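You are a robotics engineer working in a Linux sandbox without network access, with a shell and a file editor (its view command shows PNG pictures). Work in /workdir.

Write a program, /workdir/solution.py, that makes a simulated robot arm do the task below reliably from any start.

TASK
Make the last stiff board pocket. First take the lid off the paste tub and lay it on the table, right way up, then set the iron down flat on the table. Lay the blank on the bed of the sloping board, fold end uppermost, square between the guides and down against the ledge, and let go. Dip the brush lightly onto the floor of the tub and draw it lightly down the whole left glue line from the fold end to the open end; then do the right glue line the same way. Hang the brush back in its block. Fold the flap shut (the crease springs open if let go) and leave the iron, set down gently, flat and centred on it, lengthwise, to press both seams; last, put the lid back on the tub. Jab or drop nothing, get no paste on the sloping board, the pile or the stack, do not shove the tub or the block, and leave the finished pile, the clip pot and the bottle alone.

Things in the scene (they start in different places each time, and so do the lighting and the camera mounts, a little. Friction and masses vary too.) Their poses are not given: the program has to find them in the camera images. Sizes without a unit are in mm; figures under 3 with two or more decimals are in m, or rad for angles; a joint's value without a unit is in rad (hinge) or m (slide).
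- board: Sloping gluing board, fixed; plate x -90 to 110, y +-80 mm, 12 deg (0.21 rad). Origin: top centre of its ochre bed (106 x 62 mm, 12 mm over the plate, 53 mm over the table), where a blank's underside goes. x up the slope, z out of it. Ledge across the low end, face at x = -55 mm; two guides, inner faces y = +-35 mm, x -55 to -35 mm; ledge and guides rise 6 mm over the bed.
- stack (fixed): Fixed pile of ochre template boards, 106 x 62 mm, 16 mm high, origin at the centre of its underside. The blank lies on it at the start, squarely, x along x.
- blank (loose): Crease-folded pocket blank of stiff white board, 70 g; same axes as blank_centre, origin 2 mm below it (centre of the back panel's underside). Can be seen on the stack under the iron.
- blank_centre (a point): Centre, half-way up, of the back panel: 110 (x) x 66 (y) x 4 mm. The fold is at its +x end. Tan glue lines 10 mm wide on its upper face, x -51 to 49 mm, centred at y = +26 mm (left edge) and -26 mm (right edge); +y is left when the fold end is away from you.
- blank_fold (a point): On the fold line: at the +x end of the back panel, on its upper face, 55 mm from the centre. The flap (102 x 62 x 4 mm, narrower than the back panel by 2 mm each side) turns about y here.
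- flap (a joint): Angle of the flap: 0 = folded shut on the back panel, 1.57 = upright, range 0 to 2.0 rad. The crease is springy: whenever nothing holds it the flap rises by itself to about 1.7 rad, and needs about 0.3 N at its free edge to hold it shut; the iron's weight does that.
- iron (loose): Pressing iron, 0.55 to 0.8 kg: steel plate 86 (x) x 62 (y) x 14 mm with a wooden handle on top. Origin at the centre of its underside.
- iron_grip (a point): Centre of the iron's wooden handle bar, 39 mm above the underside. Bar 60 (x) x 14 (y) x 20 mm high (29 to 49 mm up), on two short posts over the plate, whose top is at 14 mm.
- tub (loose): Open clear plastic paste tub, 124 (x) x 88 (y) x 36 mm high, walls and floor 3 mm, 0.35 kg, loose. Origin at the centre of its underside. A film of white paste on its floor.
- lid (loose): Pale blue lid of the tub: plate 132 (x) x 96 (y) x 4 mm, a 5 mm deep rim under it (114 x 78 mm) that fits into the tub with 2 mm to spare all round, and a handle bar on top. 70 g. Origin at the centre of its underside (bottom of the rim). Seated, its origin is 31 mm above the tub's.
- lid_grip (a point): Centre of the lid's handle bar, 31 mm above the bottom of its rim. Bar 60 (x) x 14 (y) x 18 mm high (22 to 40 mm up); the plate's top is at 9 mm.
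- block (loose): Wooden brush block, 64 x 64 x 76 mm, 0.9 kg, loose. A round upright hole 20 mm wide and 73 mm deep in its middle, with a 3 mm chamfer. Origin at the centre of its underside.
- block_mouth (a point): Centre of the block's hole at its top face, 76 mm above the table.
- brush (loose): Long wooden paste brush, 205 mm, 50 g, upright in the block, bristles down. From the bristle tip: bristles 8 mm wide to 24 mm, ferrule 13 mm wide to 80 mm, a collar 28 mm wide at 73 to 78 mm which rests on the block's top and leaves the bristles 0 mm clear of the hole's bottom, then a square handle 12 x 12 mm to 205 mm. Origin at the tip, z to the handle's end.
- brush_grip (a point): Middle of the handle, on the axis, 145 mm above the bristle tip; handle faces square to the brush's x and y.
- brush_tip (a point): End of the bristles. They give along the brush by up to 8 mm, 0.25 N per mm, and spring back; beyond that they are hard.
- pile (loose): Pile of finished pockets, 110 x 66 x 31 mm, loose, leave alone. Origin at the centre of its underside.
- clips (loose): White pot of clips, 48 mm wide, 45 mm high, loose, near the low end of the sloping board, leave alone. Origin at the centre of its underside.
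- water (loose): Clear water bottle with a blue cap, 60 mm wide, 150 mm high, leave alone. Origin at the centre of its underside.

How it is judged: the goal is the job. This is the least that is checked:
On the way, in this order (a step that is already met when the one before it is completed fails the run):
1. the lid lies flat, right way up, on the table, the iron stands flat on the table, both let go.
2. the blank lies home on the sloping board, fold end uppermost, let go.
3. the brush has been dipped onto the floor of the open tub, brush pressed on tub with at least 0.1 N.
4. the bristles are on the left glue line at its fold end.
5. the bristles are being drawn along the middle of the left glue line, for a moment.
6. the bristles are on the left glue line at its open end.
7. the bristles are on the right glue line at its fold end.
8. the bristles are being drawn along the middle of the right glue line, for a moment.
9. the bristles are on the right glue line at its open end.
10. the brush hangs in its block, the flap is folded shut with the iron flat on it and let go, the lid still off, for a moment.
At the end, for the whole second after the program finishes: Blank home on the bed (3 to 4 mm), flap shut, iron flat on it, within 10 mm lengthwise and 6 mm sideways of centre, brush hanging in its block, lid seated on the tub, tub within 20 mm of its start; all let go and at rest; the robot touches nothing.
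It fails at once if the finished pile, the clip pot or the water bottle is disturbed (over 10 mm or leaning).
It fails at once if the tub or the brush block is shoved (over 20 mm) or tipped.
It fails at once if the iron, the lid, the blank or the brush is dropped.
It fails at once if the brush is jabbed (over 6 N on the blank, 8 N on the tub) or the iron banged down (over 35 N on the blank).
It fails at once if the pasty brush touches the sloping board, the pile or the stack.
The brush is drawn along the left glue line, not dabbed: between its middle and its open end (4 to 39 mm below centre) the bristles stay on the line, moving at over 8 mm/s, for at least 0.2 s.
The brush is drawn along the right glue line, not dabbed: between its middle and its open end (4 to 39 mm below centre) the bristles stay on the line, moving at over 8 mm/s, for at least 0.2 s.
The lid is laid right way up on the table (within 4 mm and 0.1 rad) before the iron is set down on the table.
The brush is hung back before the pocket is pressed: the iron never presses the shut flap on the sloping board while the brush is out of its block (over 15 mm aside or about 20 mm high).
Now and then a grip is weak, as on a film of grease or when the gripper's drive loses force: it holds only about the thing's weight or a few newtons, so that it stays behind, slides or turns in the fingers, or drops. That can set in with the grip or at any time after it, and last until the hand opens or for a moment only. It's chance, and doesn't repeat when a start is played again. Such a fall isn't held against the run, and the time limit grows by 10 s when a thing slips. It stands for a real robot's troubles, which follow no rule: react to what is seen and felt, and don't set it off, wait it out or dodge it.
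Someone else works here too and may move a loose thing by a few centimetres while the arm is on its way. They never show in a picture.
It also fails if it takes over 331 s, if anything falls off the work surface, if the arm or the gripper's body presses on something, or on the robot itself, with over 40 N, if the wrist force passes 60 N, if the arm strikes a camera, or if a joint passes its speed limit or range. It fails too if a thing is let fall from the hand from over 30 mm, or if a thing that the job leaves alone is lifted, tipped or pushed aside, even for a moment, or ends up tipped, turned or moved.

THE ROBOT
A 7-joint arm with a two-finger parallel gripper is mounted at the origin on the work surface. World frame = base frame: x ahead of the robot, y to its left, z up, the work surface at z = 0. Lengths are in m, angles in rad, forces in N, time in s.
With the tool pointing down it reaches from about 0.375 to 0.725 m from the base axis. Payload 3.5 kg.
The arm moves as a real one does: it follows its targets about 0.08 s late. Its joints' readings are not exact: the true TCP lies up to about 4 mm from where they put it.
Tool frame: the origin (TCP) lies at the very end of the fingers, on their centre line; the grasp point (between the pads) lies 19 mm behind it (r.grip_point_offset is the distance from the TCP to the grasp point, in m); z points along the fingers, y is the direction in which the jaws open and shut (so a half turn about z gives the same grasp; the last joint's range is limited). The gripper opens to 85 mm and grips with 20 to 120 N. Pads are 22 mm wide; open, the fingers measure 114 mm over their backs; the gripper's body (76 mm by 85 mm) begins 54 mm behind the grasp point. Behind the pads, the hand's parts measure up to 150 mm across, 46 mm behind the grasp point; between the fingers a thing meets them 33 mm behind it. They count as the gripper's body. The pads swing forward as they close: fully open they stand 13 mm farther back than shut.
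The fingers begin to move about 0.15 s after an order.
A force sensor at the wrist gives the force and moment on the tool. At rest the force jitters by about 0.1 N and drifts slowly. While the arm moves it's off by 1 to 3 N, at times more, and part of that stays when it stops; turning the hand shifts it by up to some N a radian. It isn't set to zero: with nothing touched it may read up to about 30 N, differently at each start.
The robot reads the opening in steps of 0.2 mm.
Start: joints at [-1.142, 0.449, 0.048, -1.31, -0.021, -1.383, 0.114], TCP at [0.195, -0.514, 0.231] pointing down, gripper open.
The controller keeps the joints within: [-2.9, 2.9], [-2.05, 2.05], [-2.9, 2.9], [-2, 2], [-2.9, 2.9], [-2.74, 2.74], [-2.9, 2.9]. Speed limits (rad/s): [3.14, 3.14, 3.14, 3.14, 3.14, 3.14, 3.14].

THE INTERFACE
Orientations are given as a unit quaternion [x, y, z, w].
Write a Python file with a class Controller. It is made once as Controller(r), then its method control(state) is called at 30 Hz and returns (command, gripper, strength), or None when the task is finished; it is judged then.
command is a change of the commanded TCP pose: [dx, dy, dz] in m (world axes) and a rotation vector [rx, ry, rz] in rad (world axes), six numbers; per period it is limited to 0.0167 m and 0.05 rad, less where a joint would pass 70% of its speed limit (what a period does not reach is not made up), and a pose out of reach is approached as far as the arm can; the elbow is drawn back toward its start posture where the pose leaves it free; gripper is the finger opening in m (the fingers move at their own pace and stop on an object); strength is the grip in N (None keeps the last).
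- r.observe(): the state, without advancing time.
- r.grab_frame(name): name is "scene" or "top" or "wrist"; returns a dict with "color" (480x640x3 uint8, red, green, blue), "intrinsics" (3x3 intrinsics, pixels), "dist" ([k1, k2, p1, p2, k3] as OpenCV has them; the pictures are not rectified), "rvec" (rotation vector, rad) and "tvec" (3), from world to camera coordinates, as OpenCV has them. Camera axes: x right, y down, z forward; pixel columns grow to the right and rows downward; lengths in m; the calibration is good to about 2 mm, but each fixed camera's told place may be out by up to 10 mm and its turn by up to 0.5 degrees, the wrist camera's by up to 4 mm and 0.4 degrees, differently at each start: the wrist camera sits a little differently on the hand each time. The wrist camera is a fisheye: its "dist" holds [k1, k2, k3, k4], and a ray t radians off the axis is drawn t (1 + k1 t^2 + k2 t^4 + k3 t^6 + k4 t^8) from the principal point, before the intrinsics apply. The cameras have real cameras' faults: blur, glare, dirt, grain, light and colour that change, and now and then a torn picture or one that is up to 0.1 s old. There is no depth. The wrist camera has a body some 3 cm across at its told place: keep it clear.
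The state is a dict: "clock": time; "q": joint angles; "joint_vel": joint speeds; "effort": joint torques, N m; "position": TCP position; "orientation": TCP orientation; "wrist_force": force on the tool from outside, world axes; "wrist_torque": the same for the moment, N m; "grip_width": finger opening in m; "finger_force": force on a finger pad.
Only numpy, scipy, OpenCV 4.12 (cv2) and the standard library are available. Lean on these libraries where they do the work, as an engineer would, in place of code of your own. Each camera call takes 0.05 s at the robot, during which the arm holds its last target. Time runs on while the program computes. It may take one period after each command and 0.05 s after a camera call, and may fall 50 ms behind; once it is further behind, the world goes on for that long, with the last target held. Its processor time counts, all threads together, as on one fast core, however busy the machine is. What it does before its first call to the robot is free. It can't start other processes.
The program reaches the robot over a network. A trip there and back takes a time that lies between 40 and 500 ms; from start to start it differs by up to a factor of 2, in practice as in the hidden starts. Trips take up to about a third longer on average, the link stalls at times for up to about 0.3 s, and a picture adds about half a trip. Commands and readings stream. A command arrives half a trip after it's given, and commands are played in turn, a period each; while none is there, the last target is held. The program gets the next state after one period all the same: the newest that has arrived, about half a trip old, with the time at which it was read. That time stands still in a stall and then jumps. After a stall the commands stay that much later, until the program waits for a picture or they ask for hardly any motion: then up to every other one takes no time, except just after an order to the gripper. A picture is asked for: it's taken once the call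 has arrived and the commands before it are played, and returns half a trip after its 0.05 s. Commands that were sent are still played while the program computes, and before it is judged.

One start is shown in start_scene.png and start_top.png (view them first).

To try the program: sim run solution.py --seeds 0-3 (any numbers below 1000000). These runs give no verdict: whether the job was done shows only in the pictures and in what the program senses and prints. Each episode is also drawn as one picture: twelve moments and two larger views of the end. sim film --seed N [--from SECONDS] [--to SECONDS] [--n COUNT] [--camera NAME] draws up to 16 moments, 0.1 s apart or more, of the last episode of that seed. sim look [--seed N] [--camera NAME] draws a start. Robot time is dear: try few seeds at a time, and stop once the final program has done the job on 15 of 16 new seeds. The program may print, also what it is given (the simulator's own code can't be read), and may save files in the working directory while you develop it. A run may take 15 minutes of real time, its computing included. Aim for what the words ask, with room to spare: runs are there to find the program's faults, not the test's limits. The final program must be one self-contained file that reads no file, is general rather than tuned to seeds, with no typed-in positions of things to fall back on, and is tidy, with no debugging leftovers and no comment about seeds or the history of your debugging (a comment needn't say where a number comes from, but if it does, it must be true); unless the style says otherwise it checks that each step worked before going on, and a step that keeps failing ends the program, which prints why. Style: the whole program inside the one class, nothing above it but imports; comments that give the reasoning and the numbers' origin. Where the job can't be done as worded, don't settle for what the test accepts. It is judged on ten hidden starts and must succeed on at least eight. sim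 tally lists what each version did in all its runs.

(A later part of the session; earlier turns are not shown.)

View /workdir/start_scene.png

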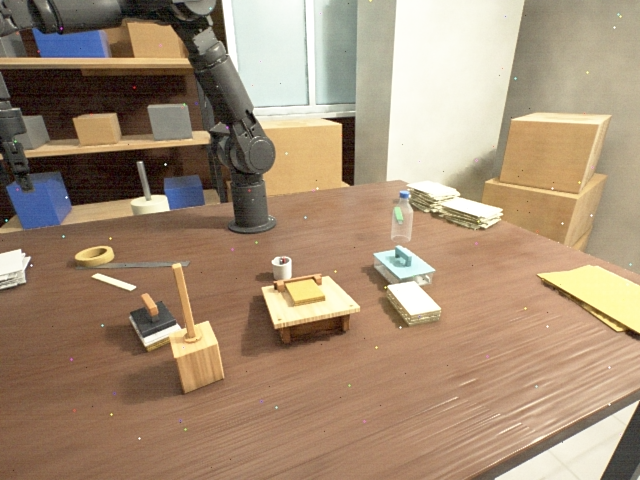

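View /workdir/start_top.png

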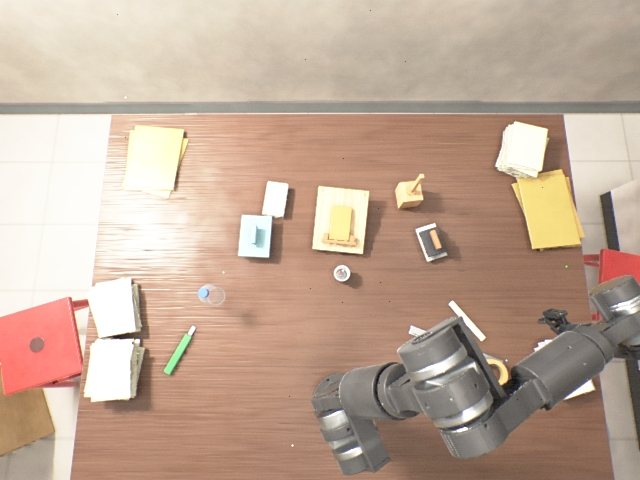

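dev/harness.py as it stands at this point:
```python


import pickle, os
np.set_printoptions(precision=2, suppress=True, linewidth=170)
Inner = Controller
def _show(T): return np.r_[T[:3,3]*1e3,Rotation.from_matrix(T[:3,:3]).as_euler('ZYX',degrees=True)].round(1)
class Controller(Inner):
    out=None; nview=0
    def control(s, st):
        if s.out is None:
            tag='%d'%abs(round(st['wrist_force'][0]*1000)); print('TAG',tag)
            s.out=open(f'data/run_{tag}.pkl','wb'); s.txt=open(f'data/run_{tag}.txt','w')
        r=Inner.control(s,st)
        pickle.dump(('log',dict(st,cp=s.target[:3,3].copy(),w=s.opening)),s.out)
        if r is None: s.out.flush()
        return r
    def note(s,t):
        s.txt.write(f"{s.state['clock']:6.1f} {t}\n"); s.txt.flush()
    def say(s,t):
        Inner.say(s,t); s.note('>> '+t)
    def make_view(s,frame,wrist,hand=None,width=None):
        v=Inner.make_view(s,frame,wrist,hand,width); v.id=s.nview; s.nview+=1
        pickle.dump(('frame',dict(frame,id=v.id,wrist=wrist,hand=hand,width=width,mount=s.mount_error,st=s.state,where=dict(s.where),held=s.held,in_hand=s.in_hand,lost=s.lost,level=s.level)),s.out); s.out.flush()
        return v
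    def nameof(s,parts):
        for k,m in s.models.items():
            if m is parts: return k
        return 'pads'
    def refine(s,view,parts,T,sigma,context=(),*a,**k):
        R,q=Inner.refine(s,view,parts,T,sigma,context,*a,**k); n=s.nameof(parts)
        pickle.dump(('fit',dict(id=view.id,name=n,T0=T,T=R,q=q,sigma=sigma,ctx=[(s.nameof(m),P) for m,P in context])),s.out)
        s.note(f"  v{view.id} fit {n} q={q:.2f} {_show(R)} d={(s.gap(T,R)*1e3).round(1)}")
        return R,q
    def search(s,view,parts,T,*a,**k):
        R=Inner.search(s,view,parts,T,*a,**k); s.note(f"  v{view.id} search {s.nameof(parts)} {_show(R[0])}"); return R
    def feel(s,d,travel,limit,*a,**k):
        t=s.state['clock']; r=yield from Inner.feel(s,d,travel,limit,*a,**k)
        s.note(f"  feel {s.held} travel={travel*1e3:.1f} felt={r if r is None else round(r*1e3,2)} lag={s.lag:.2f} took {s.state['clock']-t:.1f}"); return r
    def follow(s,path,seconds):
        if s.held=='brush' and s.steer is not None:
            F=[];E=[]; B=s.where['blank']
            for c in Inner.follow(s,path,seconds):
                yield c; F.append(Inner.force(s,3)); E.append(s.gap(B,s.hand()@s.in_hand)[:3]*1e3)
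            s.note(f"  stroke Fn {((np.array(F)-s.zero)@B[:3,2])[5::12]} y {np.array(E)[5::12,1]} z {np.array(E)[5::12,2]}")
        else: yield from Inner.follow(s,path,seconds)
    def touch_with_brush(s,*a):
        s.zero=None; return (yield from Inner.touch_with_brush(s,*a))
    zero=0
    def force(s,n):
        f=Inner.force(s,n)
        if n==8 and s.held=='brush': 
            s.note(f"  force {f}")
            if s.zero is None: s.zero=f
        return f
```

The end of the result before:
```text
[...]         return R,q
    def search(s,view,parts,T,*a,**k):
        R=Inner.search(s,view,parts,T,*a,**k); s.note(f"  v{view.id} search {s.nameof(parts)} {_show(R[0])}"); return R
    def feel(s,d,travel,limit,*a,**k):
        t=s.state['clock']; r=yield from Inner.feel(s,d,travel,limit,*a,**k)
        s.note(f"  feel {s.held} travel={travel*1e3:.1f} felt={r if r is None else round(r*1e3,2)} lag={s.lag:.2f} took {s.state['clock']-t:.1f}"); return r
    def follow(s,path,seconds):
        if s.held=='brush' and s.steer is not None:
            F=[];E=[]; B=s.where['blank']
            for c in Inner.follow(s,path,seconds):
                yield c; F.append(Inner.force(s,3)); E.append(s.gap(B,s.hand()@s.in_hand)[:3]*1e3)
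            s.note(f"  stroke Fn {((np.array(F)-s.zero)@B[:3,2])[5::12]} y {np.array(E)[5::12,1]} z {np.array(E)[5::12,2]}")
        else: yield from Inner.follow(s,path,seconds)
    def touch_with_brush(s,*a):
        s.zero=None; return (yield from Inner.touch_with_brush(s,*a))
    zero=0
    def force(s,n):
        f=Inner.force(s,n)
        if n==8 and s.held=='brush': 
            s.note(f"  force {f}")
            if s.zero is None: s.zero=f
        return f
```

```bash
cd /workdir && python3 dev/v.py 7112 fit "[37,38,44,56]" m.png; python3 dev/v.py 7112 raw "[38,41,44,56]" m2.png; grep -n "lid" data/run_7112.txt | head -30; cat dev/v.py
```

View /workdir/m.png

View /workdir/pics/film_20_12.png

```text
2:   0.6   v0 search lid [476. 268.  31.   0.   0.   0.]
13:   5.5   v1 search lid [479. 265.  31.   0.   0.   0.]
14:   5.5   v1 fit lid q=0.84 [479.  263.2  31.1   0.8   0.   -0. ] d=[ 3.  -4.8  0.1 -0.8  0.5 14.3]
15:   5.5   v1 fit lid q=0.83 [479.  263.2  31.2   0.8   0.   -0. ] d=[-0.  -1.8  0.2 -0.8  0.5 14.3]
16:   5.5   v1 fit lid q=0.84 [479.  263.2  31.2   0.8   0.   -0. ] d=[ -0.2  -1.8   0.2  -0.8   0.6 -65.5]
17:   5.5   v1 fit lid q=0.84 [479.  263.2  31.2   0.8   0.   -0. ] d=[-0.1  1.2  0.2 -0.8  0.5 94.1]
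38:  16.1   v6 search lid [476.  260.2  28.2   0.8   0.    0. ]
39:  16.1   v6 fit lid q=1.00 [476.6 261.   28.5   0.9   0.2  -0. ] d=[-2.4 -2.2  0.3 -0.5  3.8  2.1]
40:  16.1   v6 fit lid q=1.00 [476.6 261.   28.5   0.9   0.2  -0. ] d=[ 0.6  0.8  0.3 -0.5  3.8  2.1]
41:  16.1   v6 fit lid q=1.00 [476.6 261.   28.5   0.9   0.2  -0. ] d=[ 0.5  0.8  0.3 -0.5  3.8 82. ]
42:  16.1   v6 fit lid q=1.00 [476.6 261.   28.5   0.9   0.2  -0. ] d=[  0.6   0.8   0.3  -0.5   3.8 -77.9]
43:  17.8   v7 fit lid q=1.00 [476.7 260.7  27.9   0.9   0.1  -0. ] d=[ 0.1 -0.2 -0.6 -0.1  1.9 -0.8]
44:  21.2   v8 fit lid q=1.00 [476.6 261.2  58.    0.8   0.4   0. ] d=[ 0.4 -0.  -0.2 -0.   4.9 -1.9]
45:  23.9   v9 fit lid q=1.00 [475.4 445.   27.1   0.8   0.1  -0. ] d=[ 0.1 -0.1 -0.1 -0.   1.2 -0.9]
46:  28.7   feel lid travel=13.0 felt=7.43 lag=0.42 took 4.4
47:  31.0   v10 search lid [475.2 445.   -3.5   0.8  -0.    0. ]
48:  31.0   v10 fit lid q=1.00 [474.8 445.2  -3.1   0.8   0.2  -0. ] d=[-0.4  0.2  0.4 -0.5  3.7 -1.2]
49:  31.0   v10 fit lid q=1.00 [474.8 445.2  -3.1   0.8   0.2  -0. ] d=[-0.4  0.2  0.4 -0.5  3.7 -1.2]
50:  31.0   v10 fit lid q=1.00 [474.8 445.2  -3.1   0.8   0.2   0. ] d=[-0.4  0.1  0.4 -0.5  3.7 78.7]
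51:  31.0   v10 fit lid q=1.00 [474.8 445.2  -3.1   0.8   0.2  -0. ] d=[ -0.4   0.2   0.4  -0.5   3.7 -81.1]
52:  31.0 >> done: lay the lid on the table
152: 192.8   v35 search lid [474.8 445.2  -3.1   0.8   0.    0. ]
153: 192.8   v35 fit lid q=1.00 [474.8 445.2  -3.    0.8   0.2  -0. ] d=[ 0.   0.   0.1 -0.5  3.6  0.6]
154: 192.8   v35 fit lid q=1.00 [474.8 445.2  -3.    0.8   0.2  -0. ] d=[ 0.   0.   0.1 -0.5  3.6  0.6]
155: 192.8   v35 fit lid q=1.00 [474.8 445.2  -3.    0.8   0.2  -0. ] d=[  0.   -0.    0.1  -0.5   3.6 -79.4]
156: 192.8   v35 fit lid q=1.00 [474.8 445.2  -3.    0.8   0.2  -0. ] d=[ 0.   0.   0.1 -0.5  3.6 80.5]
157: 194.5   v36 fit lid q=1.00 [475.  445.   -3.6   0.7   0.1  -0. ] d=[ 0.2 -0.2 -0.6 -0.1  1.5 -1. ]
158: 199.6   v37 fit lid q=1.00 [470.9 386.5  56.1   0.8   0.2   0. ] d=[ 0.3  0.   0.2 -0.   4.1 -2.5]
164: 204.1   feel lid travel=13.0 felt=4.14 lag=0.42 took 2.9
165: 206.4   v38 fit lid q=1.00 [472.4 260.9  30.6   0.8   2.8  -0. ] d=[-0.3  0.2  2.3 -0.9 48.8  0.3]
# v.py tag raw|fit|plot args
exec(open('dev/vt.py').read())
d=load(sys.argv[1]); mode=sys.argv[2]; a=eval(sys.argv[3]); fn=sys.argv[4] if len(sys.argv)>4 else 'm.png'
if mode=='raw':
    ims=[]
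    for i in a:
        im=d['frame'][i]['color'][...,::-1].copy(); cv2.putText(im,f"v{i} t={d['frame'][i]['st']['clock']:.1f}",(5,20),0,.7,(0,255,0),2); ims.append(im)
    mont(ims,fn=fn)
if mode=='fit':
    ims=[]
    for i in a:
        f=d['frame'][i]; v=mv(f); last={}
        for x in d['fit']:
            if x['id']==i and x['name']!='pads' and (x['name'] not in last or x['q']>last[x['name']]['q']): last[x['name']]=x
        ims.append(overlay(v,[(M[x['name']],x['T'],[(M[n],P) for n,P in x['ctx']]) for x in last.values()],f['color'],txt=f'v{i} '+' '.join(f"{x['name']} {x['q']:.2f}" for x in last.values()),pad=25))
    mont(ims,fn=fn)
if mode=='plot':
    L=[l for l in d['log'] if a[0]<=l['clock']<=a[1]]; g=lambda k:np.array([l[k] for l in L])
    plot(g('clock'),[('F',g('wrist_force')-g('wrist_force')[0]),('z',np.c_[g('position')[:,2],g('cp')[:,2]]*1e3),('xy',g('position')[:,:2]-g('position')[0,:2]),('w',g('grip_width')*1e3),('ff',g('finger_force'))],fn)
```

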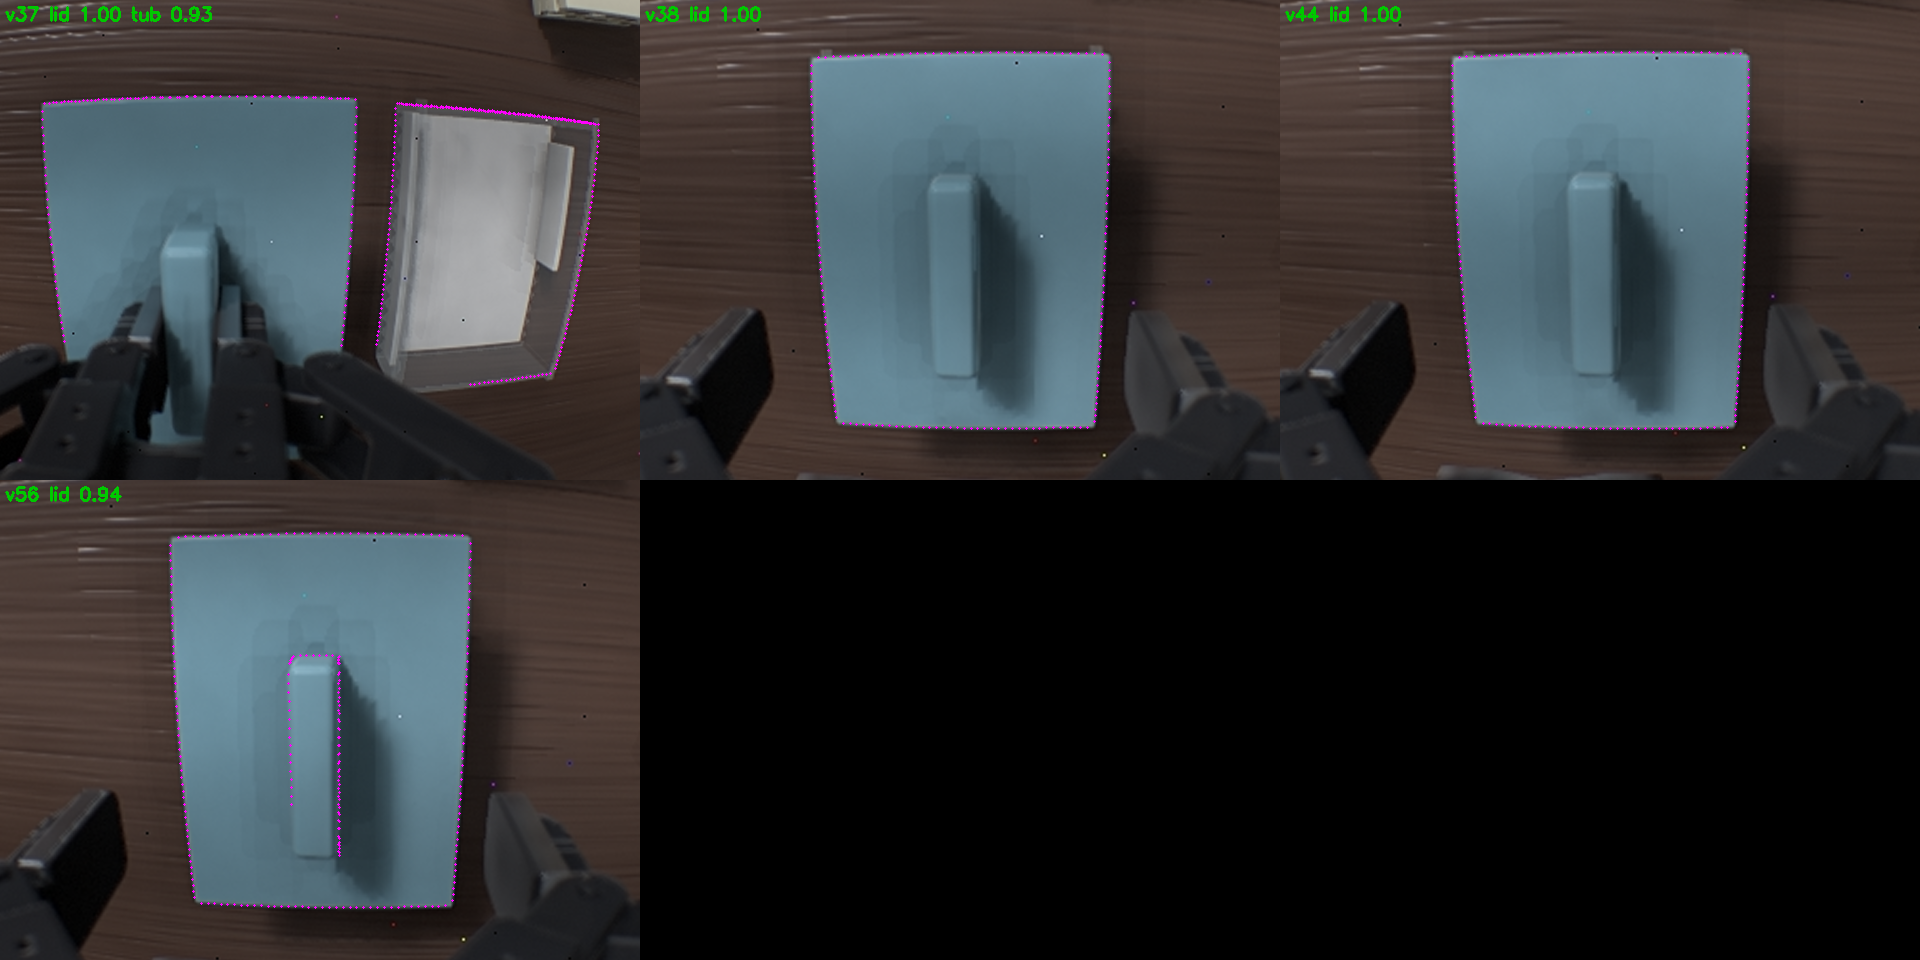

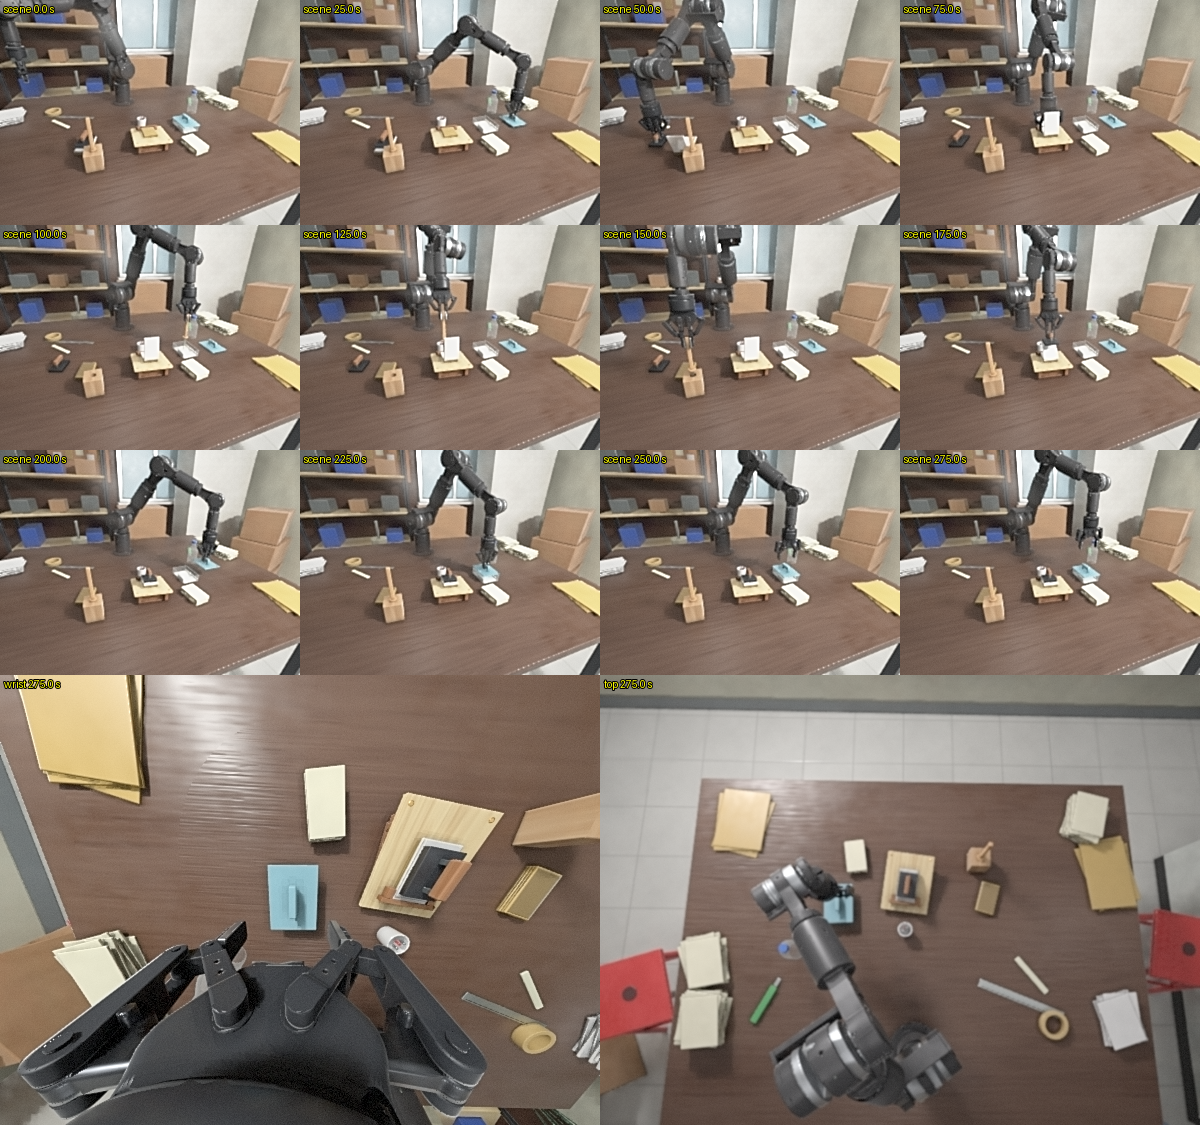

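```bash
cd /workdir && cat > dev/t12.py <<'E'
exec(open('dev/vt.py').read())
import glob
for tag in [2811,694,8544,21103,4317,9668,5062,295,9521,5970,14188,7112]:
    d=load(str(tag)); best={}
    for x in d['fit']:
        if x['name'] in('lid','tub'):
            k=(x['id'],x['name'])
            if k not in best or x['q']>best[k]['q']: best[k]=x
    L=[v for k,v in sorted(best.items())]
    ref=[x for x in L if x['name']=='lid'][2]['T']
    print(tag, 'ref',(ref[:3,3]*1e3).round(1), 'level',round(d['frame'][10]['level']*1e3,1))
    for x in L[1:]:
        g=c.gap(ref,x['T'])*1e3
        if np.hypot(*g[:2])<30 and abs(g[2])<40 and not(x['name']=='lid' and g[2]>15): print('   ',x['id'],x['name'],round(x['q'],2),g.round(1), d['frame'][x['id']]['held'])
    print('   ',[l.split('felt=')[1][:5] for l in open(f'data/run_{tag}.txt') if 'feel lid' in l])
E
python3 dev/t12.py
```

```bash
cd /workdir && python3 dev/v.py 7112 fit "[34,37,21]" m.png; grep -n "fit tub" data/run_7112.txt | awk '{print $2,$3,$6}' | uniq | head -30; cat dev/vt.py
```

```text
2811 ref [475.8 270.1  28.8] level -1.4
    6 lid 1.0 [-0.2  0.1  0.7 -0.5  1.9  1.2] None
    7 lid 1.0 [ 0. -0.  0. -0.  0. -0.] None
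    22 tub 0.74 [ -3.8  -2.9 -32.6  -0.   -2.  -10.1] brush
    34 tub 0.93 [ -0.5   0.  -31.8  -0.1   3.4   0.2] None
    37 tub 0.84 [ -1.5  -1.2 -32.6   0.4   0.7   3.5] lid
    38 lid 1.0 [-1.1  0.6 -0.1 -3.  11.5  1.6] None
    ['2.39 ', '9.51 ']
694 ref [488.9 285.2  27.9] level -2.7
    6 lid 1.0 [-0.1  0.   0.2 -0.7  0.2 -1. ] None
    7 lid 1.0 [ 0. -0.  0.  0. -0.  0.] None
    22 tub 0.9 [ -5.2  -0.  -31.3  -0.2  -1.8   1. ] brush
    37 tub 0.98 [ -0.2  -0.5 -30.7  -0.4   3.9  -1.8] None
    40 tub 0.93 [ -1.8  -0.7 -30.8   0.3   0.9  -1. ] lid
    41 lid 1.0 [-0.5 -0.2 -0.1 -3.8  4.3 -2.8] None
    ['6.29 ', '9.04 ']
8544 ref [463.9 270.8  28.8] level -1.8
    6 lid 1.0 [-0.3  0.3  0.4 -0.1  0.7 -0.5] None
    7 lid 1.0 [ 0.  0.  0. -0.  0. -0.] None
    ['6.33 ']
21103 ref [489.3 268.   27. ] level -2.6
    6 lid 1.0 [-0.2  0.2  0.7 -0.2  0.6  0.5] None
    7 lid 1.0 [-0.  0. -0. -0.  0. -0.] None
    22 tub 0.62 [ -4.   -3.2 -32.7   0.2  -2.1 -34.9] brush
    34 tub 0.99 [ -0.5  -0.1 -31.2  -0.1   2.3  -0.1] None
    37 tub 0.98 [ -0.6  -0.4 -31.7   0.1   2.3  -1.8] lid
    38 lid 1.0 [-1.   0.4 -0.1  0.2  5.9 -1. ] None
    ['7.41 ', '9.93 ']
4317 ref [ 461.1 -249.    26.9] level -2.9
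    6 lid 1.0 [ 0.   0.1  0.3 -0.  -0.   0.6] None
    7 lid 1.0 [ 0. -0.  0.  0. -0.  0.] None
    22 tub 0.96 [ -5.4   1.2 -31.1   0.   -0.7  -0.5] brush
    34 tub 0.73 [ -4.1  -0.  -31.2   0.1   1.   -0.9] None
    37 tub 0.87 [  1.8   1.1 -31.3   0.   -0.5   0.4] lid
    38 lid 1.0 [ 1.7  1.3 -0.1 -2.1  2.6 -0.4] None
    ['7.39 ', '8.97 ']
9668 ref [ 492.4 -292.6   28.2] level -1.9
    6 lid 1.0 [-0.   0.2  0.3  0.7 -0.1 -1.7] None
    7 lid 1.0 [-0. -0.  0.  0. -0. -0.] None
    22 tub 0.84 [ -5.6   1.5 -31.1  -0.1  -1.5  -1.7] brush
    34 tub 0.99 [ -0.1  -0.1 -30.8  -0.4   1.3  -1. ] None
    37 tub 0.88 [  1.7   1.2 -31.2  -0.2   1.2   2.2] lid
    38 lid 1.0 [-0.4  0.1 -0.2  6.7  1.8 -3. ] None
    ['6.83 ', '9.33 ']
5062 ref [474.  292.4  27.4] level -3.1
    6 lid 1.0 [-0.3  0.1  0.5 -0.8  0.9 -0.4] None
    7 lid 1.0 [-0.  0.  0. -0. -0. -0.] None
    22 tub 0.87 [ -6.7   0.2 -30.9  -0.   -2.   -0.4] brush
    34 tub 0.99 [ -0.3  -0.3 -30.3  -0.4   0.8  -0.2] None
    37 tub 0.8 [ -0.   -0.3 -30.9  -0.1   1.1  -0.5] lid
    38 lid 1.0 [-0.9  0.3 -0.1 -4.5  8.2 -0.1] None
    ['6.64 ', '9.46 ']
295 ref [ 464.5 -275.2   29. ] level -1.6
    6 lid 1.0 [-0.  -0.   0.2  0.1 -0.4 -1.6] None
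    7 lid 1.0 [ 0.  0.  0. -0. -0. -0.] None
    28 tub 0.95 [  0.5   0.7 -31.3  -0.1  -1.6  -0.4] brush
    40 tub 0.96 [ -0.4  -0.3 -30.8  -0.6   0.1  -2.6] None
    43 tub 0.95 [  2.5   1.1 -31.7  -0.3   2.    1.8] lid
    44 lid 1.0 [-0.9 -0.6 -0.2  0.1  2.2 -5.8] None
    ['6.25 ', '8.7 l']
9521 ref [ 460.1 -277.    28.2] level -2.5
    6 lid 1.0 [0.2 0.1 0.1 0.2 0.1 0.3] None
    7 lid 1.0 [ 0. -0. -0.  0. -0.  0.] None
    22 tub 0.91 [ -2.4  -1.6 -33.2   0.4   0.3   3. ] brush
    34 tub 0.98 [  0.1  -0.1 -31.9   0.    5.    1.3] None
    37 tub 0.96 [  1.9   1.7 -32.1  -0.1   3.6   7.5] lid
    38 lid 1.0 [ 0.2 -0.   0.   0.2  1.2  1.2] None
    ['7.23 ', '8.47 ']
5970 ref [484.7 256.1  26.8] level -3.6
    6 lid 1.0 [-0.1  0.3  0.3 -0.1 -0.2 -1.4] None
    7 lid 1.0 [ 0.  0. -0. -0.  0. -0.] None
    22 tub 0.99 [  0.1   1.1 -30.6  -0.4  -1.5  -0.6] brush
    34 tub 0.96 [ -0.8   0.  -30.8  -0.3  -0.1  -2.3] None
    37 tub 0.95 [ -1.1  -0.3 -31.6   0.4   0.7  -0.7] lid
    38 lid 1.0 [-1.2  0.8 -0.1 -0.1  5.3 -2. ] None
    ['7.37 ', '9.16 ']
14188 ref [ 506.  -268.1   28.1] level -2.1
    6 lid 1.0 [-0.1 -0.2  0.5 -0.5  0.8  0.4] None
    7 lid 1.0 [ 0. -0.  0. -0. -0.  0.] None
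    22 tub 1.0 [ -0.3  -0.2 -30.5  -0.4  -1.1  -0.6] brush
    34 tub 0.98 [ -0.4  -0.3 -30.4  -0.3  -0.6  -1. ] None
    37 tub 0.82 [  2.5   0.2 -31.2  -0.1   0.5   2.9] lid
    38 lid 1.0 [-1.  -0.6 -0.1 -2.8  6.1 -1.8] None
    ['7.75 ', '9.6 l']
7112 ref [476.7 260.7  27.9] level -2.8
    6 lid 1.0 [-0.1  0.2  0.6 -0.4  1.9  0.8] None
    7 lid 1.0 [ 0.  0. -0. -0. -0.  0.] None
    22 tub 0.64 [ -4.1   3.  -32.7   0.4  -2.3   3.5] brush
    34 tub 0.74 [ -3.9   0.1 -32.4   0.2  -1.2  -1. ] None
    37 tub 0.93 [ -1.6  -1.1 -32.7  -0.    3.   -1.8] lid
    38 lid 1.0 [-4.3  0.2  2.6 -0.7 47.  -0.8] None
    40 lid 1.0 [ -4.6   0.4   1.3 -14.7  58.    1.2] None
    41 lid 0.77 [-4.2  0.4  2.1 -0.   2.1  0.6] None
    42 lid 0.94 [-3.8  0.2  1.9  0.1 -0.2 -2.4] None
    43 tub 0.93 [ -1.4  -0.6 -31.8   0.6   1.3  -2.1] lid
    44 lid 1.0 [-3.6  0.4  2.6 -2.8 47.6  4.5] None
    46 lid 1.0 [ -4.1   0.5   1.4 -13.3  53.    5.4] None
    47 lid 0.81 [-3.5  1.   4.4 -0.4  0.4  8.6] None
    48 lid 0.89 [-2.9  0.3  3.1 -0.2 -0.2  2.5] None
    49 tub 0.99 [ -1.1   0.3 -30.2   1.1   1.1  -1.9] lid
    50 lid 1.0 [-2.7  0.6  2.5 -2.8 48.2  9.5] None
    52 lid 1.0 [ -3.1   0.8   1.2 -15.8  55.6  11. ] None
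    53 lid 0.82 [-2.5  1.2  4.9 -0.7 -0.4 13.1] None
    54 lid 0.88 [-1.9  0.6  3.3 -0.2 -0.3  7.7] None
    55 tub 0.99 [ -1.    0.9 -29.1   1.2   1.   -2.5] lid
    56 lid 0.94 [-1.6  0.9 -0.1 13.4  7.9 12.1] None
    ['7.43 ', '4.14 ', '5.85 ', '5.5 l', '5.58 ']
```

```text
96.9 v22 q=0.62
96.9 v22 q=0.64
96.9 v22 q=0.63
96.9 v22 q=0.62
188.3 v34 q=0.74
188.3 v34 q=0.64
199.6 v37 q=0.66
199.6 v37 q=0.93
199.6 v37 q=0.66
221.0 v43 q=0.93
221.0 v43 q=0.51
242.8 v49 q=0.98
242.8 v49 q=0.99
264.7 v55 q=0.99
import numpy as np,cv2,pickle,time,sys
sys.path.insert(0,'dev')
from plot import plot
exec(open('solution.py').read())
np.set_printoptions(precision=2,suppress=True,linewidth=170)
c=Controller(None); M=c.models
def load(tag):
    d={'log':[],'frame':[],'fit':[]}
    with open(f'data/run_{tag}.pkl','rb') as f:
        while True:
            try: k,x=pickle.load(f)
            except Exception: break
            d[k].append(x)
    return d
def mv(f):
    c.mount_error=f['mount']; c.where=dict(f['where']); c.held=f['held']; c.in_hand=f['in_hand']; c.lost=f.get('lost'); c.level=f.get('level',-.002); c.state=f['st']
    return c.make_view(f,f['wrist'],f['hand'],f['width'])
def overlay(v,items,raw=None,size=(640,480),txt='',pad=12):
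    pts=[]
    for parts,T,ctx in items:
        e=c.edges(v,parts,T,ctx)
        if len(e.points): pts.append(c.project(v,e.points)[0])
    pts=np.vstack(pts) if pts else np.array([[0,0],[640,480.]]); lo=pts.min(0)-pad; hi=pts.max(0)+pad; s=min(size[0]/(hi-lo)[0],size[1]/(hi-lo)[1]); ce=(lo+hi)/2
    A=np.array([[s,0,size[0]/2-s*ce[0]],[0,s,size[1]/2-s*ce[1]]])
    im=cv2.warpAffine(np.ascontiguousarray((v.image if raw is None else raw)[...,::-1]).astype(np.uint8),A,size,flags=cv2.INTER_CUBIC)
    for p in pts: cv2.circle(im,tuple(np.rint(A@np.r_[p,1]).astype(int).tolist()),1,(255,0,255),-1)
    cv2.putText(im,txt,(5,20),0,.6,(0,200,0),2); return im
def mont(ims,n=3,fn='m.png'):
    ims=list(ims)
    while len(ims)%n: ims.append(ims[0]*0)
    cv2.imwrite(fn,np.vstack([np.hstack(ims[i:i+n]) for i in range(0,len(ims),n)]))
def show(T): return np.r_[T[:3,3]*1e3,Rotation.from_matrix(T[:3,:3]).as_euler('ZYX',degrees=True)].round(1)
```

View /workdir/m.png

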